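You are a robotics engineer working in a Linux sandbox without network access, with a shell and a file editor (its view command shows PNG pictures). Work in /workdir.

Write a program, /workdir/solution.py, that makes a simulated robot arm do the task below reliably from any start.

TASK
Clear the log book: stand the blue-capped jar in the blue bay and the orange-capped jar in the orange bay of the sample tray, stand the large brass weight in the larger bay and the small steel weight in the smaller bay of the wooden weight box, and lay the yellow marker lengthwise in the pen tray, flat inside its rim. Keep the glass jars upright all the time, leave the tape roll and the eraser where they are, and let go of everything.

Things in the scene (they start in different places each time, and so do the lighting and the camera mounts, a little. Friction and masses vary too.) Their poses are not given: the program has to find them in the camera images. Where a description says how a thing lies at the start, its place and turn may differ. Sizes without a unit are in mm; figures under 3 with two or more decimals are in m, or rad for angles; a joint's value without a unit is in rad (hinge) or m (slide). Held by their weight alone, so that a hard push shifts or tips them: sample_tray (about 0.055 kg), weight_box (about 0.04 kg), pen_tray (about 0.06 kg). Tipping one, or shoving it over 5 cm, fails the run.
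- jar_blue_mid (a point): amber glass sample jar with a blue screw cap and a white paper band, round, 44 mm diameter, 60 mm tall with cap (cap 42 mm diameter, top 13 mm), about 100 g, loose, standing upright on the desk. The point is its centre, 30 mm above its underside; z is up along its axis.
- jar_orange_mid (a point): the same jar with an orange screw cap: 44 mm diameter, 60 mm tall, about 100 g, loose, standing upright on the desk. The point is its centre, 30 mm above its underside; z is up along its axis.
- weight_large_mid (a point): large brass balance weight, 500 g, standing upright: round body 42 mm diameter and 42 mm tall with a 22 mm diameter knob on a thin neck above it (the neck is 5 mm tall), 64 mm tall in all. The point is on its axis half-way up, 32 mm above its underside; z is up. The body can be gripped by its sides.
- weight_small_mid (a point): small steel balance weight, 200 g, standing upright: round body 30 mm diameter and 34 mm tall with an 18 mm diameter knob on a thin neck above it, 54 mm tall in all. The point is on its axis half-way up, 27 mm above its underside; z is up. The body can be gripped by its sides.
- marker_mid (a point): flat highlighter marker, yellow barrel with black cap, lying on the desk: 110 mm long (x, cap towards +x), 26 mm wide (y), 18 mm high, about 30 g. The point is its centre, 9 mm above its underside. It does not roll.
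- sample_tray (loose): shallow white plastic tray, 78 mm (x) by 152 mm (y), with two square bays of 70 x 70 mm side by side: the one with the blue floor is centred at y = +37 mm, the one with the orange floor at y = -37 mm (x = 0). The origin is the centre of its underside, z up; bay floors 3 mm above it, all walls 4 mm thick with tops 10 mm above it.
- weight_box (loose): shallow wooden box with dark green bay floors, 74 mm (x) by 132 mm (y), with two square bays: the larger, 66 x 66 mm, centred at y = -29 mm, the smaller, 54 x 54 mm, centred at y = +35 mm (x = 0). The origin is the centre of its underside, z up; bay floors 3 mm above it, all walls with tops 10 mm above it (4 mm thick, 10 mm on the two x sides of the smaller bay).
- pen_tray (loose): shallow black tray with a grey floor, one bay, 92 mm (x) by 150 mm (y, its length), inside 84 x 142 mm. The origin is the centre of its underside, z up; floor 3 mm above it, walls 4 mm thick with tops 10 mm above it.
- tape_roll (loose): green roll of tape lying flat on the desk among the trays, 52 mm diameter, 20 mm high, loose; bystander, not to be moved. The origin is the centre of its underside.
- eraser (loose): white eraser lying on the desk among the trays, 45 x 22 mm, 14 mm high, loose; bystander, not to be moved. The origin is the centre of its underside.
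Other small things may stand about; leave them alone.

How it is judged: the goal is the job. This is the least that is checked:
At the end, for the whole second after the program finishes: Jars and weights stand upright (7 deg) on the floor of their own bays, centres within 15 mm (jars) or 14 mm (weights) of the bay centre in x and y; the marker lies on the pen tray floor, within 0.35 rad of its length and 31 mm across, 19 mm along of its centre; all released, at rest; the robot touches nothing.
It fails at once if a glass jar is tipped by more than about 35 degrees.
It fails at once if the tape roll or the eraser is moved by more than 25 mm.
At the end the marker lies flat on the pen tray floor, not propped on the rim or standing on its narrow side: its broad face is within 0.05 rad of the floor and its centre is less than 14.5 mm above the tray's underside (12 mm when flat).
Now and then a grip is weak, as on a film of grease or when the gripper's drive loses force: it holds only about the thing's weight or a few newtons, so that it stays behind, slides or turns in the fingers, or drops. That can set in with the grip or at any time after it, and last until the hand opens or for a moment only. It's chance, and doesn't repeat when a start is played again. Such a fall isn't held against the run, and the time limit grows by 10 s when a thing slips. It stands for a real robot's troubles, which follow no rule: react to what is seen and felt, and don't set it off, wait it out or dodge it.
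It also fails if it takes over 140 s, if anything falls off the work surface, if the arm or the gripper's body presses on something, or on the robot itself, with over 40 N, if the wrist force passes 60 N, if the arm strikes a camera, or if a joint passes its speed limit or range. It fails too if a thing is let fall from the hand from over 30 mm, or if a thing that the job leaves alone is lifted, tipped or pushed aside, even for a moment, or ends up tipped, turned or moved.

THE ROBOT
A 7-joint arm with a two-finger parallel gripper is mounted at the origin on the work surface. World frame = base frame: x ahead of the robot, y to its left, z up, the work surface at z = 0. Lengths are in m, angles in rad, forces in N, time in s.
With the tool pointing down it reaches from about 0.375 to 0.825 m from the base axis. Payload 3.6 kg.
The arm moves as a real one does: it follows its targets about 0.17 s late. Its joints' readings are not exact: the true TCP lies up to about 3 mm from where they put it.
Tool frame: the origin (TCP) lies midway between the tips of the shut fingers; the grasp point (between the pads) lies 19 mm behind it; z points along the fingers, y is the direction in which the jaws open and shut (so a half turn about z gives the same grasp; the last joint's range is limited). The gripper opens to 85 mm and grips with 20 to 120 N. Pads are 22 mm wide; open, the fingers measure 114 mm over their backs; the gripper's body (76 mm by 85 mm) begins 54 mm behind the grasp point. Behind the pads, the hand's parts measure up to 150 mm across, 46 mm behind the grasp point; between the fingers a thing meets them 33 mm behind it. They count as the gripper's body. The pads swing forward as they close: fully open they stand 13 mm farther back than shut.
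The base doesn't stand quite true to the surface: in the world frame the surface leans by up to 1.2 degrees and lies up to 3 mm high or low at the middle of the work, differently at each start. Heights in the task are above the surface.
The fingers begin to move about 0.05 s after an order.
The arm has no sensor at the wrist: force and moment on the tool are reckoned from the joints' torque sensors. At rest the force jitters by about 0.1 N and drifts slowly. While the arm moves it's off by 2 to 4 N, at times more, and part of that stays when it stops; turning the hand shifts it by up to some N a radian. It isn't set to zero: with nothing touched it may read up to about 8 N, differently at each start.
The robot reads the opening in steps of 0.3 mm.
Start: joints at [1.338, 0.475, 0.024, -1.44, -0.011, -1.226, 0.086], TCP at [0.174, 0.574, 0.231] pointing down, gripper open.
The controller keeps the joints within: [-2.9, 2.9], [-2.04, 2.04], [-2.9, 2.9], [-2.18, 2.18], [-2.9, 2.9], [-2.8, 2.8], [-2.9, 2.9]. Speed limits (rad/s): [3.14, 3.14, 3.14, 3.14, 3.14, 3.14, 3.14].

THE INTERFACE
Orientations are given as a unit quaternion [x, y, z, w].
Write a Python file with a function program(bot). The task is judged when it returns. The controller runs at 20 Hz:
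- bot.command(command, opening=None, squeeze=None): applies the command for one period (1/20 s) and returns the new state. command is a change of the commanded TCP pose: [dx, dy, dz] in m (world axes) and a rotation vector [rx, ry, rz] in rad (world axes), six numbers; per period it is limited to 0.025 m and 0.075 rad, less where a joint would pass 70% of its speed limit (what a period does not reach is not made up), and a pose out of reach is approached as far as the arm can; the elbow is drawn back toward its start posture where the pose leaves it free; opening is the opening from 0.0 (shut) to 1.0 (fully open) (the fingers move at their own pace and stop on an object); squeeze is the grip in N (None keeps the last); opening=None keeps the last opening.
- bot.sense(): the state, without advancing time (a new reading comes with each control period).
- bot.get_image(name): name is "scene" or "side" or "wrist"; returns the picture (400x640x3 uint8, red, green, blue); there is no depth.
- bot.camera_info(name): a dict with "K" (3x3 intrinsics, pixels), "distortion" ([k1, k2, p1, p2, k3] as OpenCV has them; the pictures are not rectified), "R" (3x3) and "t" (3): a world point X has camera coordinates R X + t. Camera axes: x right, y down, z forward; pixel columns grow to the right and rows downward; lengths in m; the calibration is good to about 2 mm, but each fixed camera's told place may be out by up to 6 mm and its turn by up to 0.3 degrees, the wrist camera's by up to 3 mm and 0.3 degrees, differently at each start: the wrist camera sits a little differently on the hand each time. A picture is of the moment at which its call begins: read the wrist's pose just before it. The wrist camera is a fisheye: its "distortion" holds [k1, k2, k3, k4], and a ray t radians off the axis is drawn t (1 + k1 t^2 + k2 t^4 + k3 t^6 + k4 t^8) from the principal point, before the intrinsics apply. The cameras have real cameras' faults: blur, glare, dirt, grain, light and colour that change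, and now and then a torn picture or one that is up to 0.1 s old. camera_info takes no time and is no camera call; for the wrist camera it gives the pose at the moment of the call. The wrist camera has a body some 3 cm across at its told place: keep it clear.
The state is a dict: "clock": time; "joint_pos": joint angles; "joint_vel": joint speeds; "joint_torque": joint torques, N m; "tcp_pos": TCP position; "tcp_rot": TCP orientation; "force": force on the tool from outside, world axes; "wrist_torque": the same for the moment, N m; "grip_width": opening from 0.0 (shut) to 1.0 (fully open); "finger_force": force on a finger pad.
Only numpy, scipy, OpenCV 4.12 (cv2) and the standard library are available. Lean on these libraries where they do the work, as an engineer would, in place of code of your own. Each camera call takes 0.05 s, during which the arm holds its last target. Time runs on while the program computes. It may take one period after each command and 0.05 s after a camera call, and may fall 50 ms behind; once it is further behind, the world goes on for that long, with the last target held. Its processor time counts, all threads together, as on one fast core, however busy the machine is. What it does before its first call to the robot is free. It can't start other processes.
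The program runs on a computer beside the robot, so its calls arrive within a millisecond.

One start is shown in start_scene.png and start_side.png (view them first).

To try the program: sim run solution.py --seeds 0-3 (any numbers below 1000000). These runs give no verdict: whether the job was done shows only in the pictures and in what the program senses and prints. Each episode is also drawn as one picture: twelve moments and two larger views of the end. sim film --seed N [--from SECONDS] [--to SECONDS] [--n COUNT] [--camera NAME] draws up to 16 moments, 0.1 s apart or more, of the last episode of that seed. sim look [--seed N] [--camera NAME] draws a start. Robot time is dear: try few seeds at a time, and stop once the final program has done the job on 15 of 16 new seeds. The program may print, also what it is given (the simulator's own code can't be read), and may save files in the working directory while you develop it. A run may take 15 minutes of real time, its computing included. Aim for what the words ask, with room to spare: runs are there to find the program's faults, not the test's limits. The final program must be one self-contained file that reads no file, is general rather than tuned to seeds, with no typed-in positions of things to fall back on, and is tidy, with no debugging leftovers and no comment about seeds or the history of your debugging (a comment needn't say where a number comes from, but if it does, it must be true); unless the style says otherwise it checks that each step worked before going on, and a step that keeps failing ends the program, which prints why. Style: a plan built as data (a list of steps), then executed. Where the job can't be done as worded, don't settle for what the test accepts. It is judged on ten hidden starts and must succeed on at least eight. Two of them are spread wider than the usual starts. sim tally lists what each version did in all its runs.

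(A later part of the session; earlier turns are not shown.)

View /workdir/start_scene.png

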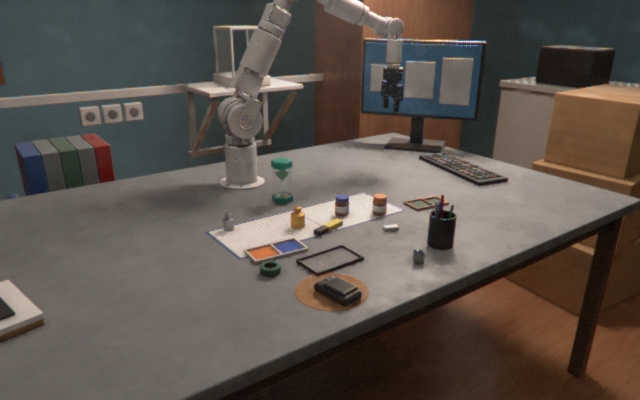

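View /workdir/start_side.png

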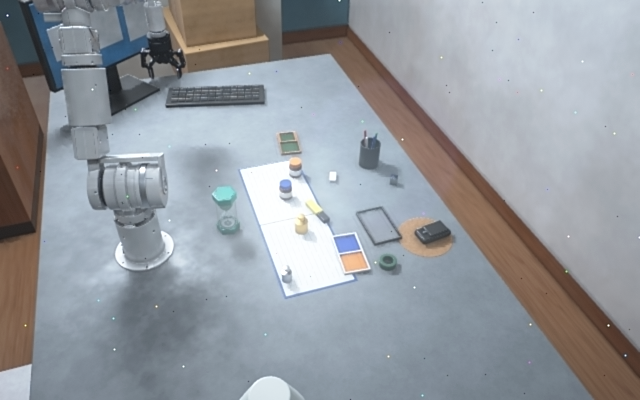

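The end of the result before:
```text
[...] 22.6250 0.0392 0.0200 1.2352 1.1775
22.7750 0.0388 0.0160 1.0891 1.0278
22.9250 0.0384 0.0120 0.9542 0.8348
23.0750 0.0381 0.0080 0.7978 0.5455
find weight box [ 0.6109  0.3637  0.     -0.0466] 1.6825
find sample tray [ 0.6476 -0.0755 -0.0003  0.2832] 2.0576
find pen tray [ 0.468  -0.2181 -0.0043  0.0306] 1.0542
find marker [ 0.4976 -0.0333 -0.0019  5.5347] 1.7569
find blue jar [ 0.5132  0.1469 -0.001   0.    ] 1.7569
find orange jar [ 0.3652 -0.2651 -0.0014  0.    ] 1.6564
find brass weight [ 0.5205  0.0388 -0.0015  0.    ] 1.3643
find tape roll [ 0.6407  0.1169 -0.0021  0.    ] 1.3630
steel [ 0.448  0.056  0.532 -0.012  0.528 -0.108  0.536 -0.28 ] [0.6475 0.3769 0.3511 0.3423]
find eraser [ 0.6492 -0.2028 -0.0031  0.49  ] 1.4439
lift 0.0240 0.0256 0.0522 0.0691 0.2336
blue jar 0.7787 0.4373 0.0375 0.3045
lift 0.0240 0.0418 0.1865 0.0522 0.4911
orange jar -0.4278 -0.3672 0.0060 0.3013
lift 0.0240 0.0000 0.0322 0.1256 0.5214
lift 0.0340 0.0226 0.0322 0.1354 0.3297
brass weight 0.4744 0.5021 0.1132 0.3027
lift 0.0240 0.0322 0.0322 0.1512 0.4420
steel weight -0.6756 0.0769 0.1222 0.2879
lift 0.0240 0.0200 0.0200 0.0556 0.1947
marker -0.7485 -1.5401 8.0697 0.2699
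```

```bash
cd /workdir; cat > touch.txt <<'E'


def program(bot):
    worker = Worker(bot)
    try:
        worker.survey()
        spot = worker.world.poses['marker'].copy()
        execute(worker, build_plan(worker.world))
        print("Done")
        a = worker.arm; a.set_gap(0, wait=False); z = worker.world.desk(spot)
        worker.travel(np.r_[spot[:2], 0.1, 0]); a.move([*spot[:2], z + 0.012, 0], .15); a.settle()
        print('DESK', a.lower(z - 0.008, 0.012, 4), a.pose[2] - z); a.rise(0.15)
    except StepFailed as failure:
        print(f"Stopped: {failure}")
E
cat work.py touch.txt rec.txt > dev.py; time sim run dev.py --seeds 0-3 > o.txt; grep -v -E "find|yaws" o.txt
```

```text
seed 0: ran (158.92 s, 9.97 s of it while the program computed)
  peaks (forces smoothed over 0.04 s; joint_speed as a share of its limit): {'wrist_N': 20.66, 'joint_speed': 0.47}
  printed:
    steel [ 0.416  0.152  0.532 -0.08   0.536  0.156  0.536  0.012] [0.293  0.2877 0.2522 0.2227]
    plane [-0.0017  0.0157  0.0025]
    guess [ 0.4138  0.1573 -0.0035  0.    ] 0.2930 0.6207
    guess [ 0.5359 -0.0783 -0.002   0.    ] 0.2877 0.3801
    guess [ 0.5452  0.1719 -0.0014  0.    ] 0.2522 0.3970
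    guess [ 0.5423  0.0262 -0.0017  0.    ] 0.2227 0.3619
    sight brass weight [ 0.5382  0.2025 -0.0014  0.    ] [ 0.0005  0.0047 -0.0018  0.    ] 1.2763 [1.1739 1.2333]
    grip 0.0399 71.2550 [ 4.0156  1.1762 -8.9486] 35.3250
    held [-0.0032 -0.0014 -0.0183  0.    ] 0.9343
    lift 0.0240 0.0000 0.0339 0.0000 0.7100
    lift 0.0340 0.0000 0.0339 0.0000 0.7100
    lift 0.0800 0.0000 0.0339 0.0000 0.5211
    lift 0.2000 0.7786 0.8587 0.8161 0.1980
    sags 0/0.95/0.95 0/0.93/0.93 2/0.98/0.98 0/1.02/1.02 0/0.98/0.98 0/1.01/1.01 0/1.05/1.05 0/1.05/1.05 0/1.05/1.05 0/1.08/1.08 0/1.07/1.07 0/1.10/1.10 0/1.11/1.11 0/1.12/1.12 0/1.15/1.15 0/1.16/1.16 0/1.14/1.14 0/1.08/1.08 0/1.15/1.15 0/1.14/1.14 0/1.11/1.11 0/1.15/1.15 0/1.12/1.12 0/1.14/1.14 0/1.10/1.10 0/1.00/1.00
    tray [-0.001  -0.0024  0.0002  0.0171] 1.7542
    touch True -0.0035 [ 2.6894  0.5079 -0.8708] 72.0186
    INSPECT brass weight [0.0022 0.0022] 1.0307 0 46.7917
    sight steel weight [ 0.4136  0.1573 -0.0034  0.    ] [-0.0002 -0.0001  0.0001  0.    ] 0.7123 [0.4268 0.832 ]
    grip 0.0284 50.1532 [ 6.1387 -2.1168  1.5678] 53.1250
    held [-0.0005 -0.0025 -0.0138 -0.    ] 1.0543
    lift 0.0240 0.0000 0.0862 0.0000 0.7761
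    lift 0.0340 0.0000 0.0862 0.0000 0.4178
    lift 0.0800 0.0000 0.1322 0.0000 0.4178
    lift 0.2000 0.7679 0.7682 0.8561 0.2271
    sags 0/1.07/1.07 0/1.05/1.05 0/1.00/1.00 0/0.87/0.87 0/0.88/0.88 0/0.93/0.93 -2/0.94/0.94 -2/0.96/0.96 -2/0.97/0.97 -2/0.99/0.99 -2/1.03/1.03 -2/0.98/0.98 -2/0.92/0.92 -2/0.94/0.94 -2/0.90/0.90 -2/0.88/0.88 -2/0.86/0.86 -2/0.91/0.91 -2/0.93/0.93 -2/0.91/0.91 0/0.97/0.97 0/0.91/0.91 0/1.07/1.07 0/1.08/1.08 0/1.11/1.11
    tray [ 0.0006  0.0006 -0.      0.    ] 1.6780
    touch True -0.0041 [ 4.9478 -0.7746  0.0717] 49.8925
    INSPECT steel weight [0.0034 0.0025] 1.0468 0 64.5917
    sight blue jar [ 0.5288 -0.0316 -0.0021  0.    ] [-0.0043 -0.0007 -0.0018  0.    ] 1.1388 [0.939  1.1285]
    grip 0.0433 5.0473 [ 6.3756 -0.1319 -3.3882] 70.8000
    held [-0.0019 -0.0003 -0.0155 -0.    ] 0.8992
    lift 0.0240 0.0200 0.0841 0.1467 0.5581
    sags 
    70.8 s, carry: the grip on the blue jar gave way
    recover -0.0000 -0.0004 0.0433 5.0926
    sight blue jar [ 0.5307 -0.035  -0.0021  0.2354] [ 0.0022 -0.0019  0.0018  0.    ] 1.2540 [1.0422 1.241 ]
    grip 0.0424 51.5102 [5.7533 0.4374 6.0976] 80.1250
    held [-0.0025  0.0006 -0.0158 -0.    ] 0.9842
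    lift 0.0240 0.0200 0.0881 0.1467 0.5619
    sags 
    80.4 s, carry: the grip on the blue jar gave way
    recover 0.0000 -0.0005 0.0430 13.8692
    sight blue jar [ 0.5335 -0.0373 -0.002   0.2309] [ 0.004 -0.002  0.002  0.   ] 1.3019 [1.1062 1.3202]
    grip 0.0424 51.7370 [6.3222 0.1689 3.6129] 89.4167
    held [-0.0035  0.0008 -0.0156 -0.    ] 0.9654
    lift 0.0240 0.0200 0.0888 0.1467 0.5654
    sags 0/0.97/0.97 0/0.96/0.96 0/0.72/0.72 2/0.69/0.69 2/0.77/0.77 2/0.81/0.81 2/0.91/0.91 2/0.72/0.72 2/0.78/0.78 2/0.82/0.82 2/0.80/0.80 2/0.79/0.79 2/0.76/0.76 2/0.71/0.71 -2/0.88/0.88 0/0.87/0.87 -2/0.89/0.89 -2/0.87/0.87 4/0.87/0.87 4/0.86/0.86 4/0.88/0.88 0/0.97/0.97 0/1.21/1.21 0/1.19/1.19 0/1.21/1.21
    tray [-0.0027 -0.0036 -0.0047  0.0184] 1.5484
    touch True 0.0029 [ 3.999  -1.275   6.2205] 52.0829
    INSPECT blue jar [ 0.0035 -0.0011] 1.2778 0 97.9583
    sight orange jar [ 0.4185 -0.1276 -0.0041  0.    ] [-0.0042  0.0026 -0.0029  0.    ] 1.3660 [1.2266 1.32  ]
    grip 0.0427 50.1453 [ 6.3486 -5.1001 13.5907] 105.1250
    held [-0.0029 -0.0008 -0.0158  0.    ] 0.8583
    lift 0.0240 0.0204 0.0483 0.0288 0.5231
    sags 0/0.84/0.84 0/0.85/0.85 0/0.72/0.72 -2/0.83/0.83 -2/0.83/0.83 -4/0.82/0.82 -4/0.77/0.77 -4/0.72/0.72 -2/0.73/0.73 -2/0.65/0.65 -2/0.73/0.73 -2/0.81/0.81 -2/0.79/0.79 0/0.62/0.62 2/0.42/0.42 8/0.28/0.30 0/0.38/0.38 -4/0.67/0.67 -2/0.49/0.49 -4/0.80/0.80 -4/0.72/0.72 -4/0.72/0.72
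    tray [ 0.001   0.0032  0.0001 -0.0107] 1.3144
    touch True 0.0018 [3.5743 1.5424 5.8744] 51.6340
    INSPECT orange jar [ 0.0027 -0.0007] 0.6824 0 113.3250
    sight marker [ 0.4396 -0.2098 -0.004   0.4588] [-0.0001  0.0025 -0.0006  0.0037] 1.2268 [1.0833 1.1971]
    grip 0.0248 42.8858 [6.0405 0.2182 6.8633] 121.8333
    held [-0.0007 -0.0023 -0.0058 -0.    ] 0.8447
    lift 0.0240 0.1771 0.1955 0.1771 0.1751
    sags 10/0.82/0.90 10/0.82/0.90 10/0.84/0.94 12/0.82/1.09 12/0.84/1.12
    123.1 s, carry: the marker moved in the fingers
    recover 0.0120 0.0107 0.0248 41.6493
    sight marker [ 0.4412 -0.2125 -0.0039  0.4442] [ 0.0009 -0.0002  0.0001 -0.0093] 1.2163 [1.0823 1.1808]
    grip 0.0248 42.8431 [6.9851 1.7225 5.7483] 132.1167
    held [-0.0006 -0.0022 -0.0056  0.    ] 0.8551
    lift 0.0240 0.1771 0.1976 0.1771 0.1740
    sags 10/0.84/0.90 10/0.83/0.89 10/0.83/0.93 10/0.83/1.10 12/0.84/1.13
    133.3 s, carry: the marker moved in the fingers
    recover 0.0120 0.0109 0.0248 41.6835
    sight marker [ 0.4424 -0.2151 -0.0039  0.4253] [ 0.0009 -0.0003  0.0001 -0.0139] 1.2025 [1.0685 1.1684]
    grip 0.0248 42.8483 [6.3007 2.4231 4.9197] 142.3917
    held [-0.001  -0.0021 -0.0056  0.    ] 0.8608
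    lift 0.0240 0.1732 0.2010 0.1732 0.1721
    sags 10/0.82/0.90 10/0.82/0.89 10/0.83/0.93 12/0.85/1.10 12/0.84/1.11
    143.6 s, carry: the marker moved in the fingers
    recover 0.0120 0.0110 0.0248 41.7618
    sight marker [ 0.4426 -0.2183 -0.0039  0.404 ] [ 0.0006 -0.0007  0.0001 -0.016 ] 1.2039 [1.088  1.1582]
    grip 0.0248 42.8661 [6.4007 1.6606 4.2729] 152.7333
    held [-0.0002 -0.0022 -0.0056  0.    ] 0.8359
    lift 0.0240 0.1732 0.2010 0.1732 0.1727
    sags 10/0.80/0.91 10/0.79/0.91 10/0.82/0.94 10/0.86/1.11 12/0.84/1.11
    154.0 s, carry: the marker moved in the fingers
    recover 0.0120 0.0109 0.0248 41.7743
    Stopped: the marker moved in the fingers (failure 4 with this thing)
    end 157.3667 /workdir/data/r_24642_18214.pkl
seed 1: ran (128.58 s, 8.83 s of it while the program computed)
  peaks (forces smoothed over 0.04 s; joint_speed as a share of its limit): {'wrist_N': 18.3, 'joint_speed': 0.46}
  printed:
    steel [ 0.444  0.056  0.532 -0.02   0.536 -0.276  0.412  0.044] [0.6973 0.3975 0.3447 0.3123]
    plane [-0.0019  0.0059 -0.002 ]
    guess [ 0.4492  0.0587 -0.0026  0.    ] 0.6973 0.9996
    guess [ 0.5366 -0.0111 -0.0019  0.    ] 0.3975 0.4634
    guess [ 0.5516 -0.2763 -0.0013  0.    ] 0.3447 0.3838
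    guess [ 0.4225  0.0478 -0.0027  0.    ] 0.3123 0.1707
    sight blue jar [ 0.5137  0.1475 -0.0024  0.    ] [ 0.0006  0.0012 -0.0019  0.    ] 1.8403 [1.736  1.7167]
    grip 0.0424 51.0028 [-2.3935 -2.9633  3.3685] 31.9833
    held [ 0.0019  0.0018 -0.0161  0.    ] 1.5313
    lift 0.0240 0.0233 0.0560 0.0730 0.2335
    sags 0/1.53/1.53 0/1.52/1.52 0/1.43/1.43 0/1.51/1.51 0/1.51/1.51 0/1.51/1.51 2/1.36/1.36 -4/1.59/1.59 -4/1.65/1.65 -4/1.66/1.66 -4/1.65/1.65 2/1.51/1.51 0/1.60/1.60 -4/1.56/1.56 -4/1.73/1.73 -4/1.69/1.69
    tray [ 0.0016 -0.     -0.001   0.0208] 1.9222
    touch True -0.0033 [-3.7031 -3.4358  6.3696] 51.3463
    INSPECT blue jar [ 0.0004 -0.0002] 1.6974 0 39.1833
    sight brass weight [ 0.5192  0.039  -0.0021  0.    ] [-0.0011  0.0022 -0.      0.    ] 1.3999 [1.3969 1.243 ]
    grip 0.0396 72.0566 [-2.4378 -4.8213 11.8291] 45.1667
    held [-0.0014  0.0002 -0.0191  0.    ] 0.8199
    lift 0.0240 0.0280 0.0280 0.1256 0.3247
    sags 4/0.83/0.83 0/0.84/0.84 4/0.82/0.82 0/0.84/0.84 0/0.83/0.83 0/0.81/0.81 4/0.99/0.99 6/1.02/1.03 4/0.96/0.96 6/0.95/0.99 6/0.95/0.98 6/0.99/0.99 4/1.02/1.02 6/1.05/1.06 6/0.94/0.94 6/0.90/0.91 6/0.87/0.89 6/0.86/0.87
    tray [ 0.0015  0.001  -0.0022  0.    ] 2.0554
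    touch True -0.0020 [-3.3186 -4.401   6.4514] 71.8194
    INSPECT brass weight [0.0022 0.0033] 1.2948 0 52.6583
    sight orange jar [ 0.371  -0.2605 -0.0024  0.    ] [ 0.004   0.0043 -0.0004  0.    ] 1.8925 [1.813  1.7377]
    grip 0.0424 51.0861 [-5.7146  0.9514 12.8776] 60.0583
    held [-0.0017  0.0013 -0.0157  0.    ] 1.3334
    lift 0.0240 0.0305 0.1915 0.0305 0.4934
    sags 0/1.32/1.32 0/1.33/1.33 0/1.27/1.27 0/1.45/1.45 0/1.49/1.49 0/1.40/1.40 -2/0.92/0.92 0/1.07/1.07 0/1.16/1.16 0/1.13/1.13 0/1.20/1.20 0/1.15/1.15 0/1.11/1.11 -2/1.16/1.16 -2/1.16/1.16 0/1.16/1.16 0/0.96/0.96 -2/1.02/1.02 -2/0.98/0.98 -4/0.99/0.99 -2/1.22/1.22 -4/1.17/1.17 -2/0.72/0.72 -2/1.20/1.20 -2/1.24/1.24 -2/1.20/1.20
    tray [0.0009 0.0002 0.     0.0045] 1.6373
    touch False -0.0055 [-7.126   0.4607 -0.5388] 50.8224
    INSPECT orange jar [ 0.0018 -0.0028] 1.5664 0 69.6500
    sight steel weight [ 0.4491  0.0554 -0.0026  0.    ] [-0.0002 -0.0033  0.      0.    ] 0.9584 [0.8762 0.8967]
    grip 0.0281 49.6502 [-0.1682 -2.6365  4.3744] 77.3417
    held [ 0.0008  0.0029 -0.0137  0.    ] 0.7902
    lift 0.0240 0.0240 0.0322 0.0240 0.4574
    sags 0/0.80/0.80 0/0.76/0.76 0/0.56/0.56 2/0.51/0.51 0/0.55/0.55 2/0.54/0.54 0/0.71/0.71 0/0.86/0.86 0/0.88/0.88 0/0.81/0.81 0/0.97/0.97 0/1.00/1.00 -2/0.94/0.94 0/0.85/0.85 0/0.91/0.91 -4/0.80/0.80 -4/0.56/0.56 2/0.52/0.52 18/0.40/0.44 -2/0.51/0.51 -2/0.54/0.54 -2/0.59/0.59
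    tray [ 0.002  -0.002  -0.      0.0107] 1.8068
    touch True -0.0040 [-0.4858 -2.5459  4.5948] 50.2466
    INSPECT steel weight [0.0029 0.0012] 1.3451 0 85.9333
    sight marker [ 0.501  -0.0291 -0.0021  5.5377] [ 0.0034  0.0042 -0.0011  0.0146] 1.4488 [1.3748 1.3828]
    grip 0.0248 41.0286 [-5.0399  0.8163 -0.8611] 93.3500
    held [ 0.0004  0.0006 -0.0049  6.2832] 1.0136
    lift 0.0240 0.0651 0.0651 0.1445 0.2011
    sags 0/0.98/0.98 -2/0.97/0.97 0/0.99/0.99 12/0.87/1.00 12/0.85/1.04 12/0.86/1.06
    94.8 s, carry: the marker moved in the fingers
    recover 0.0120 0.0124 0.0248 41.0320
    sight marker [ 0.5016 -0.0286 -0.0021  5.5034] [-0.0003  0.0009  0.0005 -0.0218] 1.4825 [1.4001 1.3911]
    grip 0.0248 41.3828 [-6.331   0.7154  8.853 ] 104.0250
    held [-0.0055  0.0005 -0.0057  6.2832] 0.9999
    lift 0.0240 0.0699 0.0699 0.1362 0.1944
    sags -2/1.01/1.01 -2/1.01/1.01 -2/0.99/0.99 14/0.79/0.91 14/0.81/0.94 14/0.83/0.95 14/0.88/0.99 8/1.00/1.04 8/0.95/0.98 14/0.73/0.84 14/0.70/0.86 14/0.64/0.85
    106.8 s, carry: the marker moved in the fingers
    recover 0.0140 0.0081 0.0248 40.3300
    sight marker [ 0.4718 -0.1603  0.001   4.833 ] [ 0.0008 -0.0035 -0.0068 -0.1173] 1.3780 [1.206  1.3533]
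    grip 0.0254 40.7568 [-6.7741  1.4112  6.886 ] 115.3667
    held [-0.0024 -0.0004 -0.0055  6.2832] 0.9107
    lift 0.0240 0.1322 0.1322 0.1362 0.0519
    sags 0/0.81/0.81 0/0.82/0.82 0/0.79/0.79 0/0.68/0.68 0/0.71/0.71 0/0.76/0.76 0/0.72/0.72 0/0.70/0.70 0/0.70/0.70
    tray [ 0.001   0.0004 -0.     -0.0139] 1.0855
    touch True -0.0024 [-6.3722  4.8353  7.5537] 40.3023
    INSPECT marker [ 0.0028 -0.0036] 1.2945 -0.0606 121.2500
    Done
    DESK True 0.001595290071564304
    end 127.05 /workdir/data/r_24575_18213.pkl
seed 2: ran (57.88 s, 6.43 s of it while the program computed)
  peaks (forces smoothed over 0.04 s; joint_speed as a share of its limit): {'wrist_N': 2.63, 'joint_speed': 0.33}
  printed:
    steel [ 0.496 -0.308  0.432  0.044  0.404  0.184  0.436  0.068] [0.5157 0.4357 0.4299 0.4026]
    plane [-0.002  -0.0089  0.0083]
    guess [ 0.4911 -0.3124 -0.0042  0.    ] 0.5157 0.4562
    guess [ 0.4307  0.0519 -0.0005  0.    ] 0.4357 0.4370
    guess [0.3968 0.1857 0.0008 0.    ] 0.4299 0.4902
    guess [ 0.4281  0.0602 -0.0005  0.    ] 0.4026 0.5545
    sight steel weight [ 0.4277  0.0597 -0.0004  0.    ] [-0.0004 -0.0005  0.0001  0.    ] 0.5813 [0.4577 0.5772]
    grip 0.0000 0.0000 [-0.1349 -1.4723 -2.1981] 31.3333
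    31.3 s, grasp: the fingers closed to 0 mm on the steel weight
    sight steel weight [ 0.4282  0.0548 -0.0005  0.    ] [ 0.0005 -0.005  -0.      0.    ] 0.4525 [0.2824 0.5537]
    grip 0.0000 0.0000 [ 0.5646 -1.2514 -0.986 ] 39.1167
    39.1 s, grasp: the fingers closed to 0 mm on the steel weight
    sight steel weight [ 0.4276  0.0609 -0.0004  0.    ] [-0.0006  0.0061  0.0001  0.    ] 0.5380 [0.4859 0.4952]
    grip 0.0000 0.0000 [ 0.7232 -1.3513 -2.583 ] 46.8667
    46.9 s, grasp: the fingers closed to 0 mm on the steel weight
    sight steel weight [ 0.428   0.0595 -0.0004  0.    ] [ 0.0004 -0.0013 -0.      0.    ] 0.5795 [0.4337 0.5891]
    grip 0.0000 0.0000 [-0.3363  0.0715 -3.6409] 54.6750
    54.7 s, grasp: the fingers closed to 0 mm on the steel weight
    Stopped: the fingers closed to 0 mm on the steel weight (failure 4 with this thing)
    end 56.525 /workdir/data/r_24402_18217.pkl
seed 3: ran (106.21 s, 7.91 s of it while the program computed)
  peaks (forces smoothed over 0.04 s; joint_speed as a share of its limit): {'wrist_N': 19.92, 'joint_speed': 0.45}
  printed:
    steel [ 0.544 -0.024  0.544 -0.044  0.472 -0.024  0.532 -0.272] [0.5353 0.4078 0.3894 0.3709]
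    plane [-0.0028  0.0026  0.0131]
    guess [ 0.545  -0.0255 -0.0032  0.    ] 0.5353 0.9574
    guess [ 0.5475 -0.0281 -0.0032  0.    ] 0.4078 0.8632
    guess [ 0.468  -0.022  -0.0032  0.    ] 0.3894 0.4554
    guess [ 0.5353 -0.2781 -0.0065  0.    ] 0.3709 0.4500
    sight orange jar [ 0.5128  0.1177 -0.0013  0.    ] [ 0.0011 -0.0008  0.0018  0.    ] 1.9574 [1.8086 1.8646]
    grip 0.0421 51.4497 [0.0304 0.0774 5.4823] 32.7917
    held [-0.0015  0.0003 -0.0163  0.    ] 1.5517
    lift 0.0240 0.0360 0.0360 0.0671 0.1750
    sags 0/1.56/1.56 0/1.53/1.53 0/1.56/1.56 0/1.60/1.60 0/1.59/1.59 0/1.54/1.54 -2/1.33/1.33 -2/1.31/1.31 -2/1.33/1.33 -2/1.32/1.32 -2/1.22/1.22 0/1.22/1.22 -2/1.23/1.23 -2/1.21/1.21
    tray [-0.0002 -0.0002 -0.0022  0.0103] 1.7631
    touch True 0.0028 [ 3.0512 -0.4118 10.9305] 51.7305
    INSPECT orange jar [-0.0011  0.0015] 1.5981 0 39.2417
    sight blue jar [ 0.4926  0.1995 -0.0003  0.    ] [0.0022 0.0029 0.0003 0.    ] 1.4588 [1.4133 1.3309]
    grip 0.0421 51.2922 [0.5942 0.233  2.2051] 45.4750
    held [-0.0011  0.0004 -0.0159  0.    ] 1.1698
    lift 0.0240 0.0280 0.1303 0.0280 0.1922
    sags 0/1.17/1.17 0/1.18/1.18 0/1.18/1.18 0/1.16/1.16 0/1.15/1.15 0/1.14/1.14 0/1.18/1.18 0/1.45/1.45 0/1.51/1.51 0/1.57/1.57 0/1.59/1.59 0/1.58/1.58 6/1.70/1.80 6/1.69/1.72
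    tray [ 0.0007 -0.0015 -0.0001 -0.0107] 1.4308
    touch True 0.0032 [ 1.0818 -1.143  12.9988] 52.1825
    INSPECT blue jar [0.0025 0.003 ] 1.7226 0 51.9750
    sight brass weight [ 0.4762  0.0213 -0.0027  0.    ] [ 0.0044 -0.0009  0.0001  0.    ] 1.1432 [0.9457 1.1457]
    grip 0.0396 71.5420 [ 2.2548 -0.5213 20.5445] 58.5583
    held [ 0.0006 -0.0015 -0.019  -0.    ] 0.7231
    lift 0.0240 0.0283 0.0362 0.2049 0.3431
    sags 2/0.74/0.74 2/0.77/0.77 2/0.81/0.81 2/0.83/0.83 2/0.82/0.82 2/0.91/0.91 2/0.94/0.94 2/0.96/0.96 2/0.95/0.95 2/0.94/0.94 2/0.94/0.94 2/0.89/0.89 2/0.92/0.92 2/0.81/0.81 2/0.83/0.83 2/0.94/0.94 2/0.91/0.91
    tray [ 0.0021 -0.0002  0.0021  0.    ] 1.8564
    touch True -0.0019 [ 0.0483 -0.3515  7.5772] 72.1586
    INSPECT brass weight [-0.0003  0.0014] 1.1445 0 66.0000
    sight steel weight [ 0.5474 -0.026  -0.0031  0.    ] [ 0.0025 -0.0005  0.0001  0.    ] 1.2104 [0.9387 1.1824]
    grip 0.0278 50.2843 [ 1.1164  1.4532 10.4937] 72.5250
    held [-0.001  -0.0006 -0.0137  0.    ] 0.8345
    lift 0.0240 0.0240 0.0662 0.0280 0.4986
    sags 0/0.83/0.83 0/0.84/0.84 4/0.75/0.75 2/0.87/0.87 2/0.86/0.86 2/0.92/0.92 2/0.93/0.93 2/0.93/0.93 2/0.96/0.96 2/0.97/0.97 2/0.96/0.96 2/0.99/0.99 2/0.94/0.94 2/0.87/0.87 2/0.84/0.84 2/0.76/0.76 2/0.76/0.76 2/0.59/0.59 0/0.51/0.51 0/0.49/0.49 2/0.56/0.56 2/0.44/0.44 38/0.34/0.43 2/0.44/0.44
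    tray [ 0.0002  0.0004  0.0001 -0.0113] 1.7376
    touch True -0.0036 [0.0863 0.6747 6.7592] 50.0678
    INSPECT steel weight [0.0006 0.0026] 0.9155 0 81.5167
    sight marker [ 0.4668 -0.2276 -0.006   0.6705] [0.0027 0.0009 0.0024 0.007 ] 1.2641 [1.16  1.205]
    grip 0.0248 42.2925 [ 1.8174  0.2598 11.9101] 88.6750
    held [ 0.0007 -0.0018 -0.0056  0.    ] 0.8849
    lift 0.0240 0.1465 0.1574 0.2568 0.2179
    FALSE ALARM
    FALSE ALARM
    FALSE ALARM
    sags -2/0.82/0.82 -2/0.83/0.83 -2/0.82/0.82 8/0.80/0.85 8/0.78/0.82 8/0.80/0.89 8/0.96/1.02 8/0.96/1.02 8/0.95/1.00 14/0.62/0.81 8/0.96/1.00 8/0.89/0.94 8/0.95/0.98 8/0.86/0.93 8/0.84/0.94 8/0.58/0.82 8/0.69/0.82 8/0.65/0.79 8/0.68/0.83 8/0.77/0.88 8/0.63/0.78 8/0.65/0.83 8/0.93/1.03 8/0.85/0.93 8/0.85/0.95 8/0.97/1.05 8/0.96/1.02 8/0.90/0.96 8/0.98/1.03 4/1.00/1.00 8/0.93/0.94
    tray [-0.0003  0.0002 -0.005   0.0095] 1.3031
    touch True 0.0028 [ 0.4173 -3.2111  8.5552] 41.7440
    INSPECT marker [0.0008 0.0052] 1.3436 -0.0005 98.7250
    Done
    DESK True -0.0006328973625045883
    end 104.725 /workdir/data/r_24530_18218.pkl
seed 0 drawn, picture: /workdir/pics/film_13_0.png
seed 1 drawn, picture: /workdir/pics/film_13_1.png
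seed 2 drawn, picture: /workdir/pics/film_13_2.png
seed 3 drawn, picture: /workdir/pics/film_13_3.png
4 run

real	5m46.326s
user	0m0.028s
sys	0m0.012s
```

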